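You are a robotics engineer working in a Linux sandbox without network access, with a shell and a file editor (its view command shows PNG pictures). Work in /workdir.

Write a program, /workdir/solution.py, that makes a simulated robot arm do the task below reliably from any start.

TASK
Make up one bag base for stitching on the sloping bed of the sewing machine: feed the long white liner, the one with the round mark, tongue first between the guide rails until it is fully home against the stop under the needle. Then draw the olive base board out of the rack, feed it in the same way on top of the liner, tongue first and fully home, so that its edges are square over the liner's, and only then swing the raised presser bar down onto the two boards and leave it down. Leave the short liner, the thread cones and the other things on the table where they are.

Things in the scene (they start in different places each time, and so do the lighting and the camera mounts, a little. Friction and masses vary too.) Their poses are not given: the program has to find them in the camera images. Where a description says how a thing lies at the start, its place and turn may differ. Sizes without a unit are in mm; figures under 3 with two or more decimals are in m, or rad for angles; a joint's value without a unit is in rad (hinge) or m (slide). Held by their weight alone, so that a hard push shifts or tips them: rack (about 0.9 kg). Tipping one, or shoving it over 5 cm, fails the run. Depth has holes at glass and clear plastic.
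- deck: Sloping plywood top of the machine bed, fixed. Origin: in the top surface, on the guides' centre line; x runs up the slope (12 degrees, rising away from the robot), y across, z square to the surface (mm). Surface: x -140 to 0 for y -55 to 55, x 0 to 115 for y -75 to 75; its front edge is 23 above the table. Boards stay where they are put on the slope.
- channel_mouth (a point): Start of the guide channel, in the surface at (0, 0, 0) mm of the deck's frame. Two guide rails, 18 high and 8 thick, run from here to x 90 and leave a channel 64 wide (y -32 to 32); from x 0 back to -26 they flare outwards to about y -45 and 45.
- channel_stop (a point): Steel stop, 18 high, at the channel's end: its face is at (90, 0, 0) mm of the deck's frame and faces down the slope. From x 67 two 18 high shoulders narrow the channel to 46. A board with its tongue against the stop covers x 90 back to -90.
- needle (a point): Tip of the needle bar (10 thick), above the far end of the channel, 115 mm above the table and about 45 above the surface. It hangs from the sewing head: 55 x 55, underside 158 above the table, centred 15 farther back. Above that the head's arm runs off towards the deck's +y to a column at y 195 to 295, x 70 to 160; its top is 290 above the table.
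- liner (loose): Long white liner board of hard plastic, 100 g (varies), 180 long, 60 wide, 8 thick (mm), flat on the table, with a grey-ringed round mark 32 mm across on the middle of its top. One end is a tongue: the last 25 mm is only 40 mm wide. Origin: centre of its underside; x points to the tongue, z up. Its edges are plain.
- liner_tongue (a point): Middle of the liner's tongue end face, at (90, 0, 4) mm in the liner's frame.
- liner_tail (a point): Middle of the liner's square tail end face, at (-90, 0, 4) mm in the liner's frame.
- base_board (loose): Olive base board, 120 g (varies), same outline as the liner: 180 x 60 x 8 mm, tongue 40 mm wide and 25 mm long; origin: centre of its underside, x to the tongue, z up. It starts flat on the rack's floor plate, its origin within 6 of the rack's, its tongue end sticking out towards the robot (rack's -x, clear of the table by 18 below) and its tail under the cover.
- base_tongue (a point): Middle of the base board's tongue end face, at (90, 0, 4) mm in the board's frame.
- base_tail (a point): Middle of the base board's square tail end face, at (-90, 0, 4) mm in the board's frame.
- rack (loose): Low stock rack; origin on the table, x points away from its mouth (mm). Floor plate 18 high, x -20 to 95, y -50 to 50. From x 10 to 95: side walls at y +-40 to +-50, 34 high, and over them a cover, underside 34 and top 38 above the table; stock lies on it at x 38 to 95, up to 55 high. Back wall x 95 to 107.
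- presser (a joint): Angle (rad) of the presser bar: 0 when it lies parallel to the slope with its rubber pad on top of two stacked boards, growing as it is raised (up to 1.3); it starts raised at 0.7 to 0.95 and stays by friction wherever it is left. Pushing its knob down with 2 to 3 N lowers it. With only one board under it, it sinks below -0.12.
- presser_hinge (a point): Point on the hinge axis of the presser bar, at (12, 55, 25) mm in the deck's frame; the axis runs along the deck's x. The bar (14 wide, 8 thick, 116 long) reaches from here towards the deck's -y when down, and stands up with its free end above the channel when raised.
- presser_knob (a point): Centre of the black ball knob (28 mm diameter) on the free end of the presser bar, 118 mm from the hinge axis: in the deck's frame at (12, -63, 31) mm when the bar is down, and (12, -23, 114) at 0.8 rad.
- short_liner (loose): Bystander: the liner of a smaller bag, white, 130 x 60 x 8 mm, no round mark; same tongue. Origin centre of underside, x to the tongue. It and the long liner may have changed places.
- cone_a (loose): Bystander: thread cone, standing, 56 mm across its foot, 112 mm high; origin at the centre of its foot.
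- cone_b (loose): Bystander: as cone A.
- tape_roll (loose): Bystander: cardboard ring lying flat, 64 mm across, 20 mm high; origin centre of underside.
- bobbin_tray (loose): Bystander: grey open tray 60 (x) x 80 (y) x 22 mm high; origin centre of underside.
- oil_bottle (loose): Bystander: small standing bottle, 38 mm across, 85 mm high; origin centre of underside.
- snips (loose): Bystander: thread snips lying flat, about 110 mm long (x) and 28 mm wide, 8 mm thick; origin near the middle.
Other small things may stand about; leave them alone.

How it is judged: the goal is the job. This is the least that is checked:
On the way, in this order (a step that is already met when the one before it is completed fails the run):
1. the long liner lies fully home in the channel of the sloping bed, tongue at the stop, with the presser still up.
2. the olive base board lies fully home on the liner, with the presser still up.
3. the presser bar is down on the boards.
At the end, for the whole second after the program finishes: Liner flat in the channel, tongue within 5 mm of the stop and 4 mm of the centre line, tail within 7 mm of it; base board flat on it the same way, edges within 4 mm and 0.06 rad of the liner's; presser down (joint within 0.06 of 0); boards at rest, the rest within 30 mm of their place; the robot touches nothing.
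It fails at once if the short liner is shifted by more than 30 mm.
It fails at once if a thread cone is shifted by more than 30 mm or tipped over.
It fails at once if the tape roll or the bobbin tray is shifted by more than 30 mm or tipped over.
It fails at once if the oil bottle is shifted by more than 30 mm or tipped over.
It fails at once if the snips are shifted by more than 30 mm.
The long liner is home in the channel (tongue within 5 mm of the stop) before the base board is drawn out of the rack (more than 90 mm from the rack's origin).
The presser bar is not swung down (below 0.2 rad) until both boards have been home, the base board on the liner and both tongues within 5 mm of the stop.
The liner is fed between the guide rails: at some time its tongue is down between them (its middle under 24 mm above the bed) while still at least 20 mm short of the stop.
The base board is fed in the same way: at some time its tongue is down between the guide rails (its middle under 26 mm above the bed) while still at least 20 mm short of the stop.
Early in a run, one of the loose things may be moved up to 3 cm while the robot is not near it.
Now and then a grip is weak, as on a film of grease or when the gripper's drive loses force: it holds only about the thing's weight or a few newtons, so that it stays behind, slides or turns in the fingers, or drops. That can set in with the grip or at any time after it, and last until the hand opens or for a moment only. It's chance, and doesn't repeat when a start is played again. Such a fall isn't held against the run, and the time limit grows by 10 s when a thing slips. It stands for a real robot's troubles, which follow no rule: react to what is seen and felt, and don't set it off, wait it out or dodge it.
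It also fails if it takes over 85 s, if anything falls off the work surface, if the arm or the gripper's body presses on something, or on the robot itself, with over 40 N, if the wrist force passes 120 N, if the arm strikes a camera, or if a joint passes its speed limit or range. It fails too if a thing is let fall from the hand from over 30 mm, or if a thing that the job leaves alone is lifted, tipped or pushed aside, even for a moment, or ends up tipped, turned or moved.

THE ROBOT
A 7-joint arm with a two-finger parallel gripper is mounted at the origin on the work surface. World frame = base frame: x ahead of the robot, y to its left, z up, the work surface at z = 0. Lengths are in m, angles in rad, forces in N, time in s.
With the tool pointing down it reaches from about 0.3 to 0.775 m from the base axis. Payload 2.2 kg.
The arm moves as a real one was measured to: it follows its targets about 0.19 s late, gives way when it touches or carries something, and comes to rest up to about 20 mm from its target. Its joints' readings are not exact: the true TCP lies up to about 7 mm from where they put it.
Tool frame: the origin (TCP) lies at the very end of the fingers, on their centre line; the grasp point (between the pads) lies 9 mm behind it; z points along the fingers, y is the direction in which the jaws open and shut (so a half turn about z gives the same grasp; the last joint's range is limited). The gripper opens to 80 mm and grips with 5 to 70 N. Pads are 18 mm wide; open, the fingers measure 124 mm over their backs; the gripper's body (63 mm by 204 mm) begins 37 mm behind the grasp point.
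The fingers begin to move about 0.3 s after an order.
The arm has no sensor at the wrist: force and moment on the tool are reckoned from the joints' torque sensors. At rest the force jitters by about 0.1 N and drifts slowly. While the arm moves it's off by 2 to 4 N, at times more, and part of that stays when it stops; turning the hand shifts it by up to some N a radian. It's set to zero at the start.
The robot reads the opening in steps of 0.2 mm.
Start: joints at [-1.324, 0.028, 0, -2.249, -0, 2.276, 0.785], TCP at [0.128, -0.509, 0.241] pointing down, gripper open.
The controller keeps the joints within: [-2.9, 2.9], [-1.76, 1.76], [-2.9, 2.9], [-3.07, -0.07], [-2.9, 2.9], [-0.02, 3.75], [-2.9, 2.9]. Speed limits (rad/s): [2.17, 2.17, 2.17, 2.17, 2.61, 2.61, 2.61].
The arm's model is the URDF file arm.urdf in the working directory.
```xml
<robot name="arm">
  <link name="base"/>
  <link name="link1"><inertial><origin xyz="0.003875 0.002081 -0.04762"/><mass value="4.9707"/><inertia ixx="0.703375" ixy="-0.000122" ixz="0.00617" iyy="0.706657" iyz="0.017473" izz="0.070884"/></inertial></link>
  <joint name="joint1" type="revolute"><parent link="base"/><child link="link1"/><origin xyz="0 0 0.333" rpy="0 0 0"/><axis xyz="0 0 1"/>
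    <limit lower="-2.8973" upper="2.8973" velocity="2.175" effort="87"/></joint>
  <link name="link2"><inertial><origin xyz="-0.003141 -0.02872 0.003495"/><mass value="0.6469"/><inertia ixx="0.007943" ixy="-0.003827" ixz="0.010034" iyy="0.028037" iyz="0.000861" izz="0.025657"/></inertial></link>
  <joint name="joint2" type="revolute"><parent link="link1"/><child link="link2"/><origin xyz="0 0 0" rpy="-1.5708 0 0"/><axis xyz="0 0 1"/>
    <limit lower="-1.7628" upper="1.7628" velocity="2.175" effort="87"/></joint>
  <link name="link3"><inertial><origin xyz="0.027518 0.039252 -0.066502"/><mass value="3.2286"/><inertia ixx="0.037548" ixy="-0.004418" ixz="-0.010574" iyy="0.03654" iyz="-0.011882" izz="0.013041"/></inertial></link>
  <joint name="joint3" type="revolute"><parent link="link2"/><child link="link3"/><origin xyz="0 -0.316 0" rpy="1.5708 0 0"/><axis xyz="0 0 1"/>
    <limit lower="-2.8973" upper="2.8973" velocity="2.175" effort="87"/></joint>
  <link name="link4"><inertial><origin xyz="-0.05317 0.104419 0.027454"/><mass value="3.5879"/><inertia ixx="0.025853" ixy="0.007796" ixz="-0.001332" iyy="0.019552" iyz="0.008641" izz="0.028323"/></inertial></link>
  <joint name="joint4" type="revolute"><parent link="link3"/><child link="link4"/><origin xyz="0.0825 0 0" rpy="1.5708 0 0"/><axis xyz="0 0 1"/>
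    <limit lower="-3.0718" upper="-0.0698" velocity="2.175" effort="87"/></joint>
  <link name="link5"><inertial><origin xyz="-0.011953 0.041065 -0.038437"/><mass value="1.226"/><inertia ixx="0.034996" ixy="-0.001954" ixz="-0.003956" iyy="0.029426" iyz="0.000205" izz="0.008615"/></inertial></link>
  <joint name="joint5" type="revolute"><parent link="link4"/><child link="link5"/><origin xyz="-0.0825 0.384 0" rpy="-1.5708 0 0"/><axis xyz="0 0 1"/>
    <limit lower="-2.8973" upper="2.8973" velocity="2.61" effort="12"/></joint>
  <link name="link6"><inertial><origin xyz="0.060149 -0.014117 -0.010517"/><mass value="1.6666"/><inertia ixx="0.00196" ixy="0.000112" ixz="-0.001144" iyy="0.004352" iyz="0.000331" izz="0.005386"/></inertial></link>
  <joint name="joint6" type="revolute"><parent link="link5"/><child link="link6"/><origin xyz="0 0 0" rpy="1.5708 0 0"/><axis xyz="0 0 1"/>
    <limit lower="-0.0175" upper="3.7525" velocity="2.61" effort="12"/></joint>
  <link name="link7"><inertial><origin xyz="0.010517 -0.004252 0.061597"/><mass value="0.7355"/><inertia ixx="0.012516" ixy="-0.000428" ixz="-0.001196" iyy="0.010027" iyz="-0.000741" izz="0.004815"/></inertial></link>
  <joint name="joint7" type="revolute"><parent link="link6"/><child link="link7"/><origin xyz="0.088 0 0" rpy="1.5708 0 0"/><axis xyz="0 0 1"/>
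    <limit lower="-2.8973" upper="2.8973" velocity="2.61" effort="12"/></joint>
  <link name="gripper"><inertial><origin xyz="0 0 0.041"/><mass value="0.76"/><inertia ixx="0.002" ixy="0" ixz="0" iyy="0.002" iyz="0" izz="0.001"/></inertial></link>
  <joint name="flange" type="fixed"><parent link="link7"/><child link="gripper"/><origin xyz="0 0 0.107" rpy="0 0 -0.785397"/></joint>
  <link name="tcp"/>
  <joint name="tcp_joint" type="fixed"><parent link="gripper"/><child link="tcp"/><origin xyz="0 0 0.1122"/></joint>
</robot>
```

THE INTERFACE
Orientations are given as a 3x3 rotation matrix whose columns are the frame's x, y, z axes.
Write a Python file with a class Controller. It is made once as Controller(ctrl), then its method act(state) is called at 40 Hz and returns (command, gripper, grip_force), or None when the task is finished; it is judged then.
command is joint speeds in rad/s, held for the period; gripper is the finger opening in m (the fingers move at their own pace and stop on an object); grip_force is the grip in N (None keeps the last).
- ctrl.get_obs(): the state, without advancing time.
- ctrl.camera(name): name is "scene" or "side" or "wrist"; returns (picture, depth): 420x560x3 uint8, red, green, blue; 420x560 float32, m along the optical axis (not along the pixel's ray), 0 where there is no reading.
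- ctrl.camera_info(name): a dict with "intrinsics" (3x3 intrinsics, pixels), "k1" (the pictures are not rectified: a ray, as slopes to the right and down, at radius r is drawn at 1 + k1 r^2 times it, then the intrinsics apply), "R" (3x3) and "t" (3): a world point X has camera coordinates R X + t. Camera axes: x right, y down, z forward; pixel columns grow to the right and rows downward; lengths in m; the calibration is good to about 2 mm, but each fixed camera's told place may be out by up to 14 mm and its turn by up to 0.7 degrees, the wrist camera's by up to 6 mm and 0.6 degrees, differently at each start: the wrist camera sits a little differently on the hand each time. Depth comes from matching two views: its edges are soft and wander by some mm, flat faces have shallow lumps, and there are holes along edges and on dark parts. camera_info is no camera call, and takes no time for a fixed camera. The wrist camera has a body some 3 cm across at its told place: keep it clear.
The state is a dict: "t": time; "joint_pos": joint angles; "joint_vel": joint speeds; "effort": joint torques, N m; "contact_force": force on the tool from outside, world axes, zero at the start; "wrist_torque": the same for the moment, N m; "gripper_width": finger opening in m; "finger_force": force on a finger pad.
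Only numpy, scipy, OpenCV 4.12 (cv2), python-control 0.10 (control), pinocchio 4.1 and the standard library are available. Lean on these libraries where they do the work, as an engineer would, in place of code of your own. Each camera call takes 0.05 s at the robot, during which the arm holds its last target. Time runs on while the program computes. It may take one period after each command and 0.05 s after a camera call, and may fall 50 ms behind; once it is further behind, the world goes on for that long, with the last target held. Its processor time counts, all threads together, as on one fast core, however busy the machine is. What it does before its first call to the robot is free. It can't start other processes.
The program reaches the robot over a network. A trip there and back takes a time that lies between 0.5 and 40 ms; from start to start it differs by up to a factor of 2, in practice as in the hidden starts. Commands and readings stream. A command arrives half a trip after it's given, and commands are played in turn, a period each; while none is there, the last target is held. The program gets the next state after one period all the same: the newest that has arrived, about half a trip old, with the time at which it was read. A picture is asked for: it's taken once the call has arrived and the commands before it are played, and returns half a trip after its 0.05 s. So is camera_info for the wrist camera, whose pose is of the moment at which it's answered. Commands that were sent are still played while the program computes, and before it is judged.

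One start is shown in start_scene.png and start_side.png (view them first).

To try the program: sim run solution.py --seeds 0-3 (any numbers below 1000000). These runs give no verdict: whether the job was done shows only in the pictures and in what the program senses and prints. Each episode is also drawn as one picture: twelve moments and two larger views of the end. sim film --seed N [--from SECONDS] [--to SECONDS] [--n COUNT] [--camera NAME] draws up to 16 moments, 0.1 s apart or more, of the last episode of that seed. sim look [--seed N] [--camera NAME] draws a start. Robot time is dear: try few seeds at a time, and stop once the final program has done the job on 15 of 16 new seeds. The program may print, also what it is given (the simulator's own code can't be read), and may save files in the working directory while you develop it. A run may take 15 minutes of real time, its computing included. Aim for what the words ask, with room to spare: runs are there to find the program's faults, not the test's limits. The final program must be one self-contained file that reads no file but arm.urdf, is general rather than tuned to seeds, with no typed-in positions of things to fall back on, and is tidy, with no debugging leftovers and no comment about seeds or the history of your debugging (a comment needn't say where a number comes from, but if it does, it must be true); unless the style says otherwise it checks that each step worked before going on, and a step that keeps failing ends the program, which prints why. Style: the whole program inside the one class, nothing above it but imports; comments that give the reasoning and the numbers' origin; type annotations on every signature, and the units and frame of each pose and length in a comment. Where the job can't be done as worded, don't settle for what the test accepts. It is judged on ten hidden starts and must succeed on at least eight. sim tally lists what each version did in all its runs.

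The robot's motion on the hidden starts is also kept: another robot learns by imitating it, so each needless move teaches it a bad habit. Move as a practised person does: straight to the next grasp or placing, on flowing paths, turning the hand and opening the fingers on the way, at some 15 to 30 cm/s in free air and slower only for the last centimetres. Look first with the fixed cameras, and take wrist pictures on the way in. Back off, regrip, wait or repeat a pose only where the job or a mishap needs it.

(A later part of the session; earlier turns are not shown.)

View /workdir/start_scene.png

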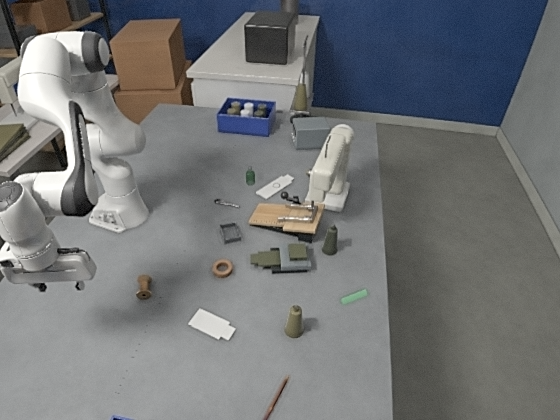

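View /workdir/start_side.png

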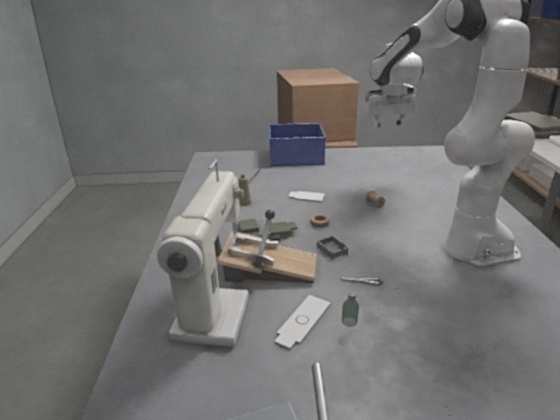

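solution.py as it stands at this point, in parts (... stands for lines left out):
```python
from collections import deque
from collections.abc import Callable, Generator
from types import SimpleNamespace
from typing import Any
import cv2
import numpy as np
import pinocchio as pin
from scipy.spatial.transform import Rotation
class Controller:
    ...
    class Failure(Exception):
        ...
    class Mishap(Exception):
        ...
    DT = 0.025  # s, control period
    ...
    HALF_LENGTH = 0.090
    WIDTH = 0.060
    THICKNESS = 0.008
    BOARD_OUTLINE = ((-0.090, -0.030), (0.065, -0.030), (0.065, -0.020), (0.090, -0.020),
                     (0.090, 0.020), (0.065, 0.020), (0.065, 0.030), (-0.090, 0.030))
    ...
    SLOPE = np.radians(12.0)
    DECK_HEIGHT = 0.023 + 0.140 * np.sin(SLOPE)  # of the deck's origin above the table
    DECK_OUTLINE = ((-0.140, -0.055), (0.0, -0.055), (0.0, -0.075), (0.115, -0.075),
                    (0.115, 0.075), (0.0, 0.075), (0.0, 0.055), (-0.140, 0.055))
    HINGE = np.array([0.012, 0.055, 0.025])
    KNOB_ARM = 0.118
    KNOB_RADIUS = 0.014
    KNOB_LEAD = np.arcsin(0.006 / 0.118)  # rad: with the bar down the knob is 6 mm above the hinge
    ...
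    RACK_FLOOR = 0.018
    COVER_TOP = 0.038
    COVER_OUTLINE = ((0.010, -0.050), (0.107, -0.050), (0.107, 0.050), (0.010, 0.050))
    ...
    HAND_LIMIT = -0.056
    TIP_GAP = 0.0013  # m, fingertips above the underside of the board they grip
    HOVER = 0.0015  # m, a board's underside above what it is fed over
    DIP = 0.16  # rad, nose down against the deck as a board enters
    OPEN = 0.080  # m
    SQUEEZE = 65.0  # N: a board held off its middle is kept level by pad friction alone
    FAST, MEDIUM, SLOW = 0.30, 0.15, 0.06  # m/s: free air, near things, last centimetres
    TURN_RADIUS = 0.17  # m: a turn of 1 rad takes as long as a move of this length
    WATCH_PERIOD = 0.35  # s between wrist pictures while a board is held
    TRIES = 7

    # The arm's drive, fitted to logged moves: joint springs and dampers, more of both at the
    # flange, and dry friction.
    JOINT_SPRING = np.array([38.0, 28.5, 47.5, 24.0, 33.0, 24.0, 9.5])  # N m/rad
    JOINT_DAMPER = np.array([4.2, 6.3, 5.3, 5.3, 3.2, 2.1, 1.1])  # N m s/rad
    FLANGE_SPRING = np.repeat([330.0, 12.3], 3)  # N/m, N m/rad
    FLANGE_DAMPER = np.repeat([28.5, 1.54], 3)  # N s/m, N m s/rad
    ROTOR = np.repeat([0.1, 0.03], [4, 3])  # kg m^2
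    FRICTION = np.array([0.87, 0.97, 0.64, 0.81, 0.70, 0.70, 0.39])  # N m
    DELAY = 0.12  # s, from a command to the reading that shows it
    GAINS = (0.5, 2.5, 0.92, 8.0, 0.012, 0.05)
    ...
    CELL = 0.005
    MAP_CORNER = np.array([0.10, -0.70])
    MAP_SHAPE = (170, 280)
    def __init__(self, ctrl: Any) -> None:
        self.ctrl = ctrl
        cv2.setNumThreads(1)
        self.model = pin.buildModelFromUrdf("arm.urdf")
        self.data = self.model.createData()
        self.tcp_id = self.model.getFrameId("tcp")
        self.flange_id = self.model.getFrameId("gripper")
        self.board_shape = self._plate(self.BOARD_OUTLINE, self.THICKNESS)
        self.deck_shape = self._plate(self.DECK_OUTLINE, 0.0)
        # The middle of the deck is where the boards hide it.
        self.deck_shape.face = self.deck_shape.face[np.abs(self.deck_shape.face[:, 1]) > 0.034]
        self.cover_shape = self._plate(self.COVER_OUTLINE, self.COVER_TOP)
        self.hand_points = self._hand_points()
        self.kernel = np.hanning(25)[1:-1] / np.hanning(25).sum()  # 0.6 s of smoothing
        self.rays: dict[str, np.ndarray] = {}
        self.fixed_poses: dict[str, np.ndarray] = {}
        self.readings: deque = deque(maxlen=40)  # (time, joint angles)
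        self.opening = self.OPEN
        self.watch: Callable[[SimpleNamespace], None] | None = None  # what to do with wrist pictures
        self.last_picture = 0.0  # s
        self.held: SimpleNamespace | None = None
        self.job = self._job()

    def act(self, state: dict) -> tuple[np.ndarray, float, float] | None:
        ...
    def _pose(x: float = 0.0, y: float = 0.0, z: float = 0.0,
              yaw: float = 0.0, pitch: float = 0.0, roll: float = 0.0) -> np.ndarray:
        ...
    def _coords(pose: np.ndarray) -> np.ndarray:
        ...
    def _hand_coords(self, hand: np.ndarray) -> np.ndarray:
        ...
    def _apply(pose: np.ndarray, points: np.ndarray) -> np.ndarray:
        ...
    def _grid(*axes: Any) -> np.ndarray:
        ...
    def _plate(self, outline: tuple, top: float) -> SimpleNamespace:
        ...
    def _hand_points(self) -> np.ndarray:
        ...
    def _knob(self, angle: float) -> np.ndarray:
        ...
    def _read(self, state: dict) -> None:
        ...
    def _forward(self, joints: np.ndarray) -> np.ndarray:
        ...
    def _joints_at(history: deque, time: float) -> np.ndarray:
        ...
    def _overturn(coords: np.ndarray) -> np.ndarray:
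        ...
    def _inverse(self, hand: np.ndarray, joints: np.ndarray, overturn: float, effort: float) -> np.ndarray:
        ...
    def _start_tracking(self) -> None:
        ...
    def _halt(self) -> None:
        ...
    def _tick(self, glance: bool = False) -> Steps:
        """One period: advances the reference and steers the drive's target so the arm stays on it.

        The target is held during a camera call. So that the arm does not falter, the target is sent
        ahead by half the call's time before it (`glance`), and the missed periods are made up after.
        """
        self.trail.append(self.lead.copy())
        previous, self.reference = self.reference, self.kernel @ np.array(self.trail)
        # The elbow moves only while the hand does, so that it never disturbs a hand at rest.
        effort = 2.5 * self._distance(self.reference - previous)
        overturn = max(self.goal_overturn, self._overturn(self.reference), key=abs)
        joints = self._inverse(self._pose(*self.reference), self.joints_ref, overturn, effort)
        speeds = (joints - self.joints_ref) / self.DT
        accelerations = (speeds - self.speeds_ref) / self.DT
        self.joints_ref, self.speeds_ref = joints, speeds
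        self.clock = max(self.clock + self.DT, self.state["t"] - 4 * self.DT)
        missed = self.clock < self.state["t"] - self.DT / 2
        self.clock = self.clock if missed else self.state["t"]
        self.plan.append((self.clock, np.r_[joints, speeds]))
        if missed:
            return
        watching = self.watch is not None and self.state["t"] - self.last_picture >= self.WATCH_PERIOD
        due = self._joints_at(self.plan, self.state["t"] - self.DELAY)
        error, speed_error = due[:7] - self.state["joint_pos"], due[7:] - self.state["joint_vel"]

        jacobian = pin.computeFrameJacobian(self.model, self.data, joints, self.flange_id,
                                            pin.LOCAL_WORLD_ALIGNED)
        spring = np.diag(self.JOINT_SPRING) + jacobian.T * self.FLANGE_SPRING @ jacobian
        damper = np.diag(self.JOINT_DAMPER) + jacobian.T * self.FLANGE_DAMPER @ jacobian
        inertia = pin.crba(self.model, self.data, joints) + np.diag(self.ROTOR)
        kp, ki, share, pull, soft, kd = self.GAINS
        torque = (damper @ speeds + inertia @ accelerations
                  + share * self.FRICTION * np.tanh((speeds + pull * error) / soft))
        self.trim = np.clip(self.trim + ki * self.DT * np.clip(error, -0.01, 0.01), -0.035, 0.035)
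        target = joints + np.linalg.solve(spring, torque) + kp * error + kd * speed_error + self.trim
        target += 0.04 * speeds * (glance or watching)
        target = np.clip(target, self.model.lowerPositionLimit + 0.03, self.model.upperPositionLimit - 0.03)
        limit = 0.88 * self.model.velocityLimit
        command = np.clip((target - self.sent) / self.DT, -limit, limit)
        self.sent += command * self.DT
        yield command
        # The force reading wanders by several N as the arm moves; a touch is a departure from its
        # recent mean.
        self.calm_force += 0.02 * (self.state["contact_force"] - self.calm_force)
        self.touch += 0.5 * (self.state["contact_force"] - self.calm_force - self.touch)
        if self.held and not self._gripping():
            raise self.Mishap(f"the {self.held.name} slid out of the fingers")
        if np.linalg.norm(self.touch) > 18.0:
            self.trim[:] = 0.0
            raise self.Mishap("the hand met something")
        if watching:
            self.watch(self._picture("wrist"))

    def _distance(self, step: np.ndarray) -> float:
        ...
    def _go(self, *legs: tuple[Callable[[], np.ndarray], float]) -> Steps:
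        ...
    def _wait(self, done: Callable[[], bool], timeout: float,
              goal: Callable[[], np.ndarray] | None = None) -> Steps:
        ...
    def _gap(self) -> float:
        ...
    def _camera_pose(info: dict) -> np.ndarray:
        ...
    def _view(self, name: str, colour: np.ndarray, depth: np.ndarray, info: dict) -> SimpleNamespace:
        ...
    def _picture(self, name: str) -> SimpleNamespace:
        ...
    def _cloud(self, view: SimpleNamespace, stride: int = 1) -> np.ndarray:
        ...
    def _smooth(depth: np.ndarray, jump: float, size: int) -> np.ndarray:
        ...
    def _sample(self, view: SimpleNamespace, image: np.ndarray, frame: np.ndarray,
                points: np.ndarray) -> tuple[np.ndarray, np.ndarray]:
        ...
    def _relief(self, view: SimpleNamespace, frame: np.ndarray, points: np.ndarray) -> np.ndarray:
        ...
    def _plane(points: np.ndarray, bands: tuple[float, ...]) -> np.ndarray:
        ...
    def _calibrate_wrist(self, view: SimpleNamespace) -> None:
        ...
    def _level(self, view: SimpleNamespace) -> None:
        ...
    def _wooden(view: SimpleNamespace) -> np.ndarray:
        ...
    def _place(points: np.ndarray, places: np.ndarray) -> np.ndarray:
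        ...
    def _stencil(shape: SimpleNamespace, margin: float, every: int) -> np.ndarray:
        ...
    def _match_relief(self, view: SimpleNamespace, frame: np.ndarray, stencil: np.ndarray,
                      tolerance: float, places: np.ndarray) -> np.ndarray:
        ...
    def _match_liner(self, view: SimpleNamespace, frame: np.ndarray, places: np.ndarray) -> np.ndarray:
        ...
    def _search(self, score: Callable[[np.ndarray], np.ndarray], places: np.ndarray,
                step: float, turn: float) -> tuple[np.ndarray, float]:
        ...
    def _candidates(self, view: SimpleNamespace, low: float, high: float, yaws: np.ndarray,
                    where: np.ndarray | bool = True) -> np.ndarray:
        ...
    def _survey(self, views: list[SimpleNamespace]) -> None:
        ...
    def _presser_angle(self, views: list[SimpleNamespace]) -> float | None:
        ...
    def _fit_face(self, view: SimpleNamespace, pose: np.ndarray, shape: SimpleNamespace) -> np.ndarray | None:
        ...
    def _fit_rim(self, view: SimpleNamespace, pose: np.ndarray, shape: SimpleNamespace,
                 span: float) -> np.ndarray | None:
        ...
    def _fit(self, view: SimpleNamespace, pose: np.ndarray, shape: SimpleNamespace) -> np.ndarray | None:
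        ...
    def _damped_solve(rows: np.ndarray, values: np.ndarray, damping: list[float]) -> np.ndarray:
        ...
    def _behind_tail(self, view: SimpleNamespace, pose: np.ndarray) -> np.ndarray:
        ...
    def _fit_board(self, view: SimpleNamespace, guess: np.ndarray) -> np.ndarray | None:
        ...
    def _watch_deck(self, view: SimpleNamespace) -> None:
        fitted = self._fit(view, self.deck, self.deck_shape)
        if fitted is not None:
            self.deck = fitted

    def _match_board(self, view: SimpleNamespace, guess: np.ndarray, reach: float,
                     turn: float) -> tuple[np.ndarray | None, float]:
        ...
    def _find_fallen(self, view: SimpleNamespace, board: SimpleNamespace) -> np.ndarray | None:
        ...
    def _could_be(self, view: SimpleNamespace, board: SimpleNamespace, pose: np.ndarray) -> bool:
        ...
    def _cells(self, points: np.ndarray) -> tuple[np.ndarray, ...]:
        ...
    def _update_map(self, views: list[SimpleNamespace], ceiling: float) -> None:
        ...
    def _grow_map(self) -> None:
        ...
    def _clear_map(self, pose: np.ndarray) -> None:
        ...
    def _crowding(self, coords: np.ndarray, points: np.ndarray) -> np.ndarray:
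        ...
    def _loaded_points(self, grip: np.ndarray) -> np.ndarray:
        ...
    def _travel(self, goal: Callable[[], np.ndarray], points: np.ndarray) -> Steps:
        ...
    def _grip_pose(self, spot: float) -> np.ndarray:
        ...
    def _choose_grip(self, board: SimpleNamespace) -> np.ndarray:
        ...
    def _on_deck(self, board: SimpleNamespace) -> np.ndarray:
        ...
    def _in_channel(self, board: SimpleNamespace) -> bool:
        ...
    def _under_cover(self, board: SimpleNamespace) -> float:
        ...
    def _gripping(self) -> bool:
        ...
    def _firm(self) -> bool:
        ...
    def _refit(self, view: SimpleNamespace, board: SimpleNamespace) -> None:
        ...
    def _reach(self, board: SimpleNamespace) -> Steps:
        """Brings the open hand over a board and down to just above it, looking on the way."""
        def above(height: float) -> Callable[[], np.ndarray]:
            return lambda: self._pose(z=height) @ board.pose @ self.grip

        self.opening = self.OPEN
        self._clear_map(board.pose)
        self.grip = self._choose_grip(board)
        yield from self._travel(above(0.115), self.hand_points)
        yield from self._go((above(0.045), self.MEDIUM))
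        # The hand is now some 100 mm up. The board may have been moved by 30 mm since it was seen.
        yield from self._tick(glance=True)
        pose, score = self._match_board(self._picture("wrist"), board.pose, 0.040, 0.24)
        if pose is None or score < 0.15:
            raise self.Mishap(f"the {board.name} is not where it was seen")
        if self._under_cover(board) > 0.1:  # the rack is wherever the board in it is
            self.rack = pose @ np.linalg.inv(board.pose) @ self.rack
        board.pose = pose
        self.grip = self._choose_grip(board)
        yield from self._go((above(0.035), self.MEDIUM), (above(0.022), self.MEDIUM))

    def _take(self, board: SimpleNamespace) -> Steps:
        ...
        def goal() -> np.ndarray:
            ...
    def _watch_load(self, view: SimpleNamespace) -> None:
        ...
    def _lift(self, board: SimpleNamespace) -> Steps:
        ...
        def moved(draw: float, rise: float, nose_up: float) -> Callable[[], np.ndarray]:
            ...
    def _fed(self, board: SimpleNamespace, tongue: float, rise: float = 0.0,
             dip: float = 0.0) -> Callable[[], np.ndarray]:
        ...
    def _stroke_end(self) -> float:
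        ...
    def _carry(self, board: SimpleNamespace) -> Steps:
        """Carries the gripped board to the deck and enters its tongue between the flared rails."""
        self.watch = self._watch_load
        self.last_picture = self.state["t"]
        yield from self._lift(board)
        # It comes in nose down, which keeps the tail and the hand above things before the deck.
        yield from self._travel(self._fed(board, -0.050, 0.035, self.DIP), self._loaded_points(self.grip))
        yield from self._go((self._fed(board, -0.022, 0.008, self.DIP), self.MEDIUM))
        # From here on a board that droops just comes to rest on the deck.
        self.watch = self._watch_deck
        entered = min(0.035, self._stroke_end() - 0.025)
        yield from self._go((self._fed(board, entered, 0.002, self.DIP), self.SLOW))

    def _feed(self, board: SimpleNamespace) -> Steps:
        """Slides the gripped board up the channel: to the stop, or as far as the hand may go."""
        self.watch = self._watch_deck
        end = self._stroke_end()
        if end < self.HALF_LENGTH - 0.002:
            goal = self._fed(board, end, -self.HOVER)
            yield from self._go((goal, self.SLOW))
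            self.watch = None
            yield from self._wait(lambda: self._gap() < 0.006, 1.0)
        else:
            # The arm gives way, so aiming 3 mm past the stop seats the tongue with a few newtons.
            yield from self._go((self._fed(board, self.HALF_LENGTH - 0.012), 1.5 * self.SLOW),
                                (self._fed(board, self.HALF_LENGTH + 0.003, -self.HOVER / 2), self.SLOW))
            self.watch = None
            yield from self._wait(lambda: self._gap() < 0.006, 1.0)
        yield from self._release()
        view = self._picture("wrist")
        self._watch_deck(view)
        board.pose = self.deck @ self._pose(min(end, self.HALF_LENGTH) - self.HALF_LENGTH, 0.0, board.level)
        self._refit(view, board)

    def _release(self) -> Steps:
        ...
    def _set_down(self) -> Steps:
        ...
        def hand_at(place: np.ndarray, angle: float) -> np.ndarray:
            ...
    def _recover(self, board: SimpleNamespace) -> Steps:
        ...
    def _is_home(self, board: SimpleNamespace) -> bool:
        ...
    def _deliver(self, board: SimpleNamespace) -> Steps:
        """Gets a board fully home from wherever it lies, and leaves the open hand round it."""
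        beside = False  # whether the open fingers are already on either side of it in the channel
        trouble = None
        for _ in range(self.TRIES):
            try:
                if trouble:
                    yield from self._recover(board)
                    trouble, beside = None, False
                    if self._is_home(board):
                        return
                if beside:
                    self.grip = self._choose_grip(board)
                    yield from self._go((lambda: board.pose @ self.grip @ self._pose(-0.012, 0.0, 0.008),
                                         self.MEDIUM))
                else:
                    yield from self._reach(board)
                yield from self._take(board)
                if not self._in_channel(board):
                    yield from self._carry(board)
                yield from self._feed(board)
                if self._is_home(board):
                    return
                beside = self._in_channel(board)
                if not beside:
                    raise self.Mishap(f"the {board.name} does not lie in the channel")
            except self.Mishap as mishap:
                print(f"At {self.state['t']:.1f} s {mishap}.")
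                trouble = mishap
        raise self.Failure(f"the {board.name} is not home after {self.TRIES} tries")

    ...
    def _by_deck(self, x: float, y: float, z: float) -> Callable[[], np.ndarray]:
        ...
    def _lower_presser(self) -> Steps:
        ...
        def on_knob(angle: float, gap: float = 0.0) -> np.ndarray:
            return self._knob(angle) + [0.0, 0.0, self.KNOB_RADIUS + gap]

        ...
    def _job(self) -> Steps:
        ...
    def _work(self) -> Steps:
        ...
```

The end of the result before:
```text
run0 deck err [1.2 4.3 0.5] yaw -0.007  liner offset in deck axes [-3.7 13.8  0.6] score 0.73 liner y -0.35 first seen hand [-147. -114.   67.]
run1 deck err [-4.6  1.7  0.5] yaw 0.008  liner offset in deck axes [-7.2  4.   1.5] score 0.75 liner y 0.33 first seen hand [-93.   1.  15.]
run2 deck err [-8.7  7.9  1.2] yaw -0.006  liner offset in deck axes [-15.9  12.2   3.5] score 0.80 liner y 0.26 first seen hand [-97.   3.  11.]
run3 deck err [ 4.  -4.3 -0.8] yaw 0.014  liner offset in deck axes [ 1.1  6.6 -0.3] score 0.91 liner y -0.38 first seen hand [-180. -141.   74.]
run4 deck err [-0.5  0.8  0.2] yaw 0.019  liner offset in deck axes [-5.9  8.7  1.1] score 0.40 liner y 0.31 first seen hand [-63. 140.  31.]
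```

```bash
cd /workdir; python3 - <<'E'
s=open('solution.py').read()
def rep(a,b):
    global s
    assert s.count(a)==1,(s.count(a),a)
    s=s.replace(a,b)
rep('''        fitted = self._fit(view, self.deck, self.deck_shape)
        if fitted is not None:
            self.deck = fitted
''','''        """Corrects the deck's pose. The joints' errors cancel only near where a picture was taken,
        so a far view does not overrule a near one."""
        distance = self._deck_distance(view.hand)
        if distance < max(self.deck_seen_from + 0.03, 0.10):
            fitted = self._fit(view, self.deck, self.deck_shape)
            if fitted is not None:
                self.deck, self.deck_seen_from = fitted, distance

    def _deck_distance(self, hand: np.ndarray) -> float:
        """From a hand pose (world) to the middle of the deck's front part (m)."""
        return float(np.linalg.norm(hand[:3, 3] - self._apply(self.deck, np.array([-0.090, 0.0, 0.0]))))
''')
rep("        self.held: Simple","        self.deck_seen_from = 0.25  # m; from farther off the wrist camera is no better than the fixed ones\n        self.held: Simple")
rep('''        watching = self.watch is not None and self.state["t"] - self.last_picture >= self.WATCH_PERIOD
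''','''        if self.watch is None or not (self.held or self._deck_distance(self.hand) < 0.25):
            self.last_picture = max(self.last_picture, self.state["t"] - self.WATCH_PERIOD + 3 * self.DT)
        periods_left = (self.last_picture + self.WATCH_PERIOD - self.state["t"]) / self.DT
''')
rep("        target += 0.04 * speeds * (glance or watching)\n","        target += 0.04 * speeds * (glance or np.clip(1 - periods_left / 3, 0, 1))\n")
rep("        if watching:\n","        if self.watch and periods_left < 0.5:\n")
rep('''        yield from self._travel(above(0.115), self.hand_points)
''','''        # A board in the hand hides the deck until late, so see it now if the way leads past it.
        self.watch = self._watch_deck if board is self.liner else None
        yield from self._travel(above(0.115), self.hand_points)
        self.watch = None
''')
rep("np.abs(self.deck_shape.face[:, 1]) > 0.034]","(np.abs(self.deck_shape.face[:, 1]) > 0.034)\n                                                    | (self.deck_shape.face[:, 0] < -0.100)]")
rep('''                    if self._is_home(board):
                        return
                if beside''','''                if beside''')
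rep('''            return self._knob(angle) + [0.0, 0.0, self.KNOB_RADIUS + gap]
''','''            """Fingertips' place (m, deck frame); the ball rolls across them, so it does not drag."""
            return self._knob(angle) + [0.0, self.KNOB_RADIUS * (angle - 0.45), self.KNOB_RADIUS + gap]
''')
rep("limit = 0.88 *","limit = 0.92 *")
rep("WATCH_PERIOD = 0.35","WATCH_PERIOD = 0.37")
rep('''        self.watch = self._watch_deck
        entered''','''        self.watch = self._watch_deck
        entered''')
open('solution.py','w').write(s)
E
cd dev; OMP_NUM_THREADS=1 python3 mock.py 9
```

View /workdir/m1.png

```text
Traceback (most recent call last):
  File "/workdir/dev/mock.py", line 53, in <module>
    c,L=run(int(sys.argv[1]));plot(c,L)
        ~~~^^^^^^^^^^^^^^^^^^
  File "/workdir/dev/mock.py", line 40, in run
    r=c.act(c.obs())
  File "/workdir/solution.py", line 112, in act
    return next(self.job), self.opening, self.SQUEEZE
           ~~~~^^^^^^^^^^
  File "/workdir/dev/mock.py", line 32, in _job
    yield from s._work()
  File "/workdir/solution.py", line 1133, in _work
    yield from self._deliver(self.liner)
  File "/workdir/solution.py", line 1072, in _deliver
    yield from self._take(board)
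  File "/workdir/solution.py", line 877, in _take
    self._refit(self._picture("wrist"), board)
    ~~~~~~~~~~~^^^^^^^^^^^^^^^^^^^^^^^^^^^^^^^
  File "/workdir/solution.py", line 841, in _refit
    pose = self._fit_board(view, board.pose)
  File "/workdir/solution.py", line 636, in _fit_board
    if pose is None or np.mean(self._relief(view, pose, self.board_shape.face) < -0.004) > 0.1:
                               ~~~~~~~~~~~~^^^^^^^^^^^^^^^^^^^^^^^^^^^^^^^^^^^
  File "/workdir/solution.py", line 401, in _relief
    measured, depth = self._sample(view, view.depth, frame, points)
                                         ^^^^^^^^^^
AttributeError: 'types.SimpleNamespace' object has no attribute 'depth'
```

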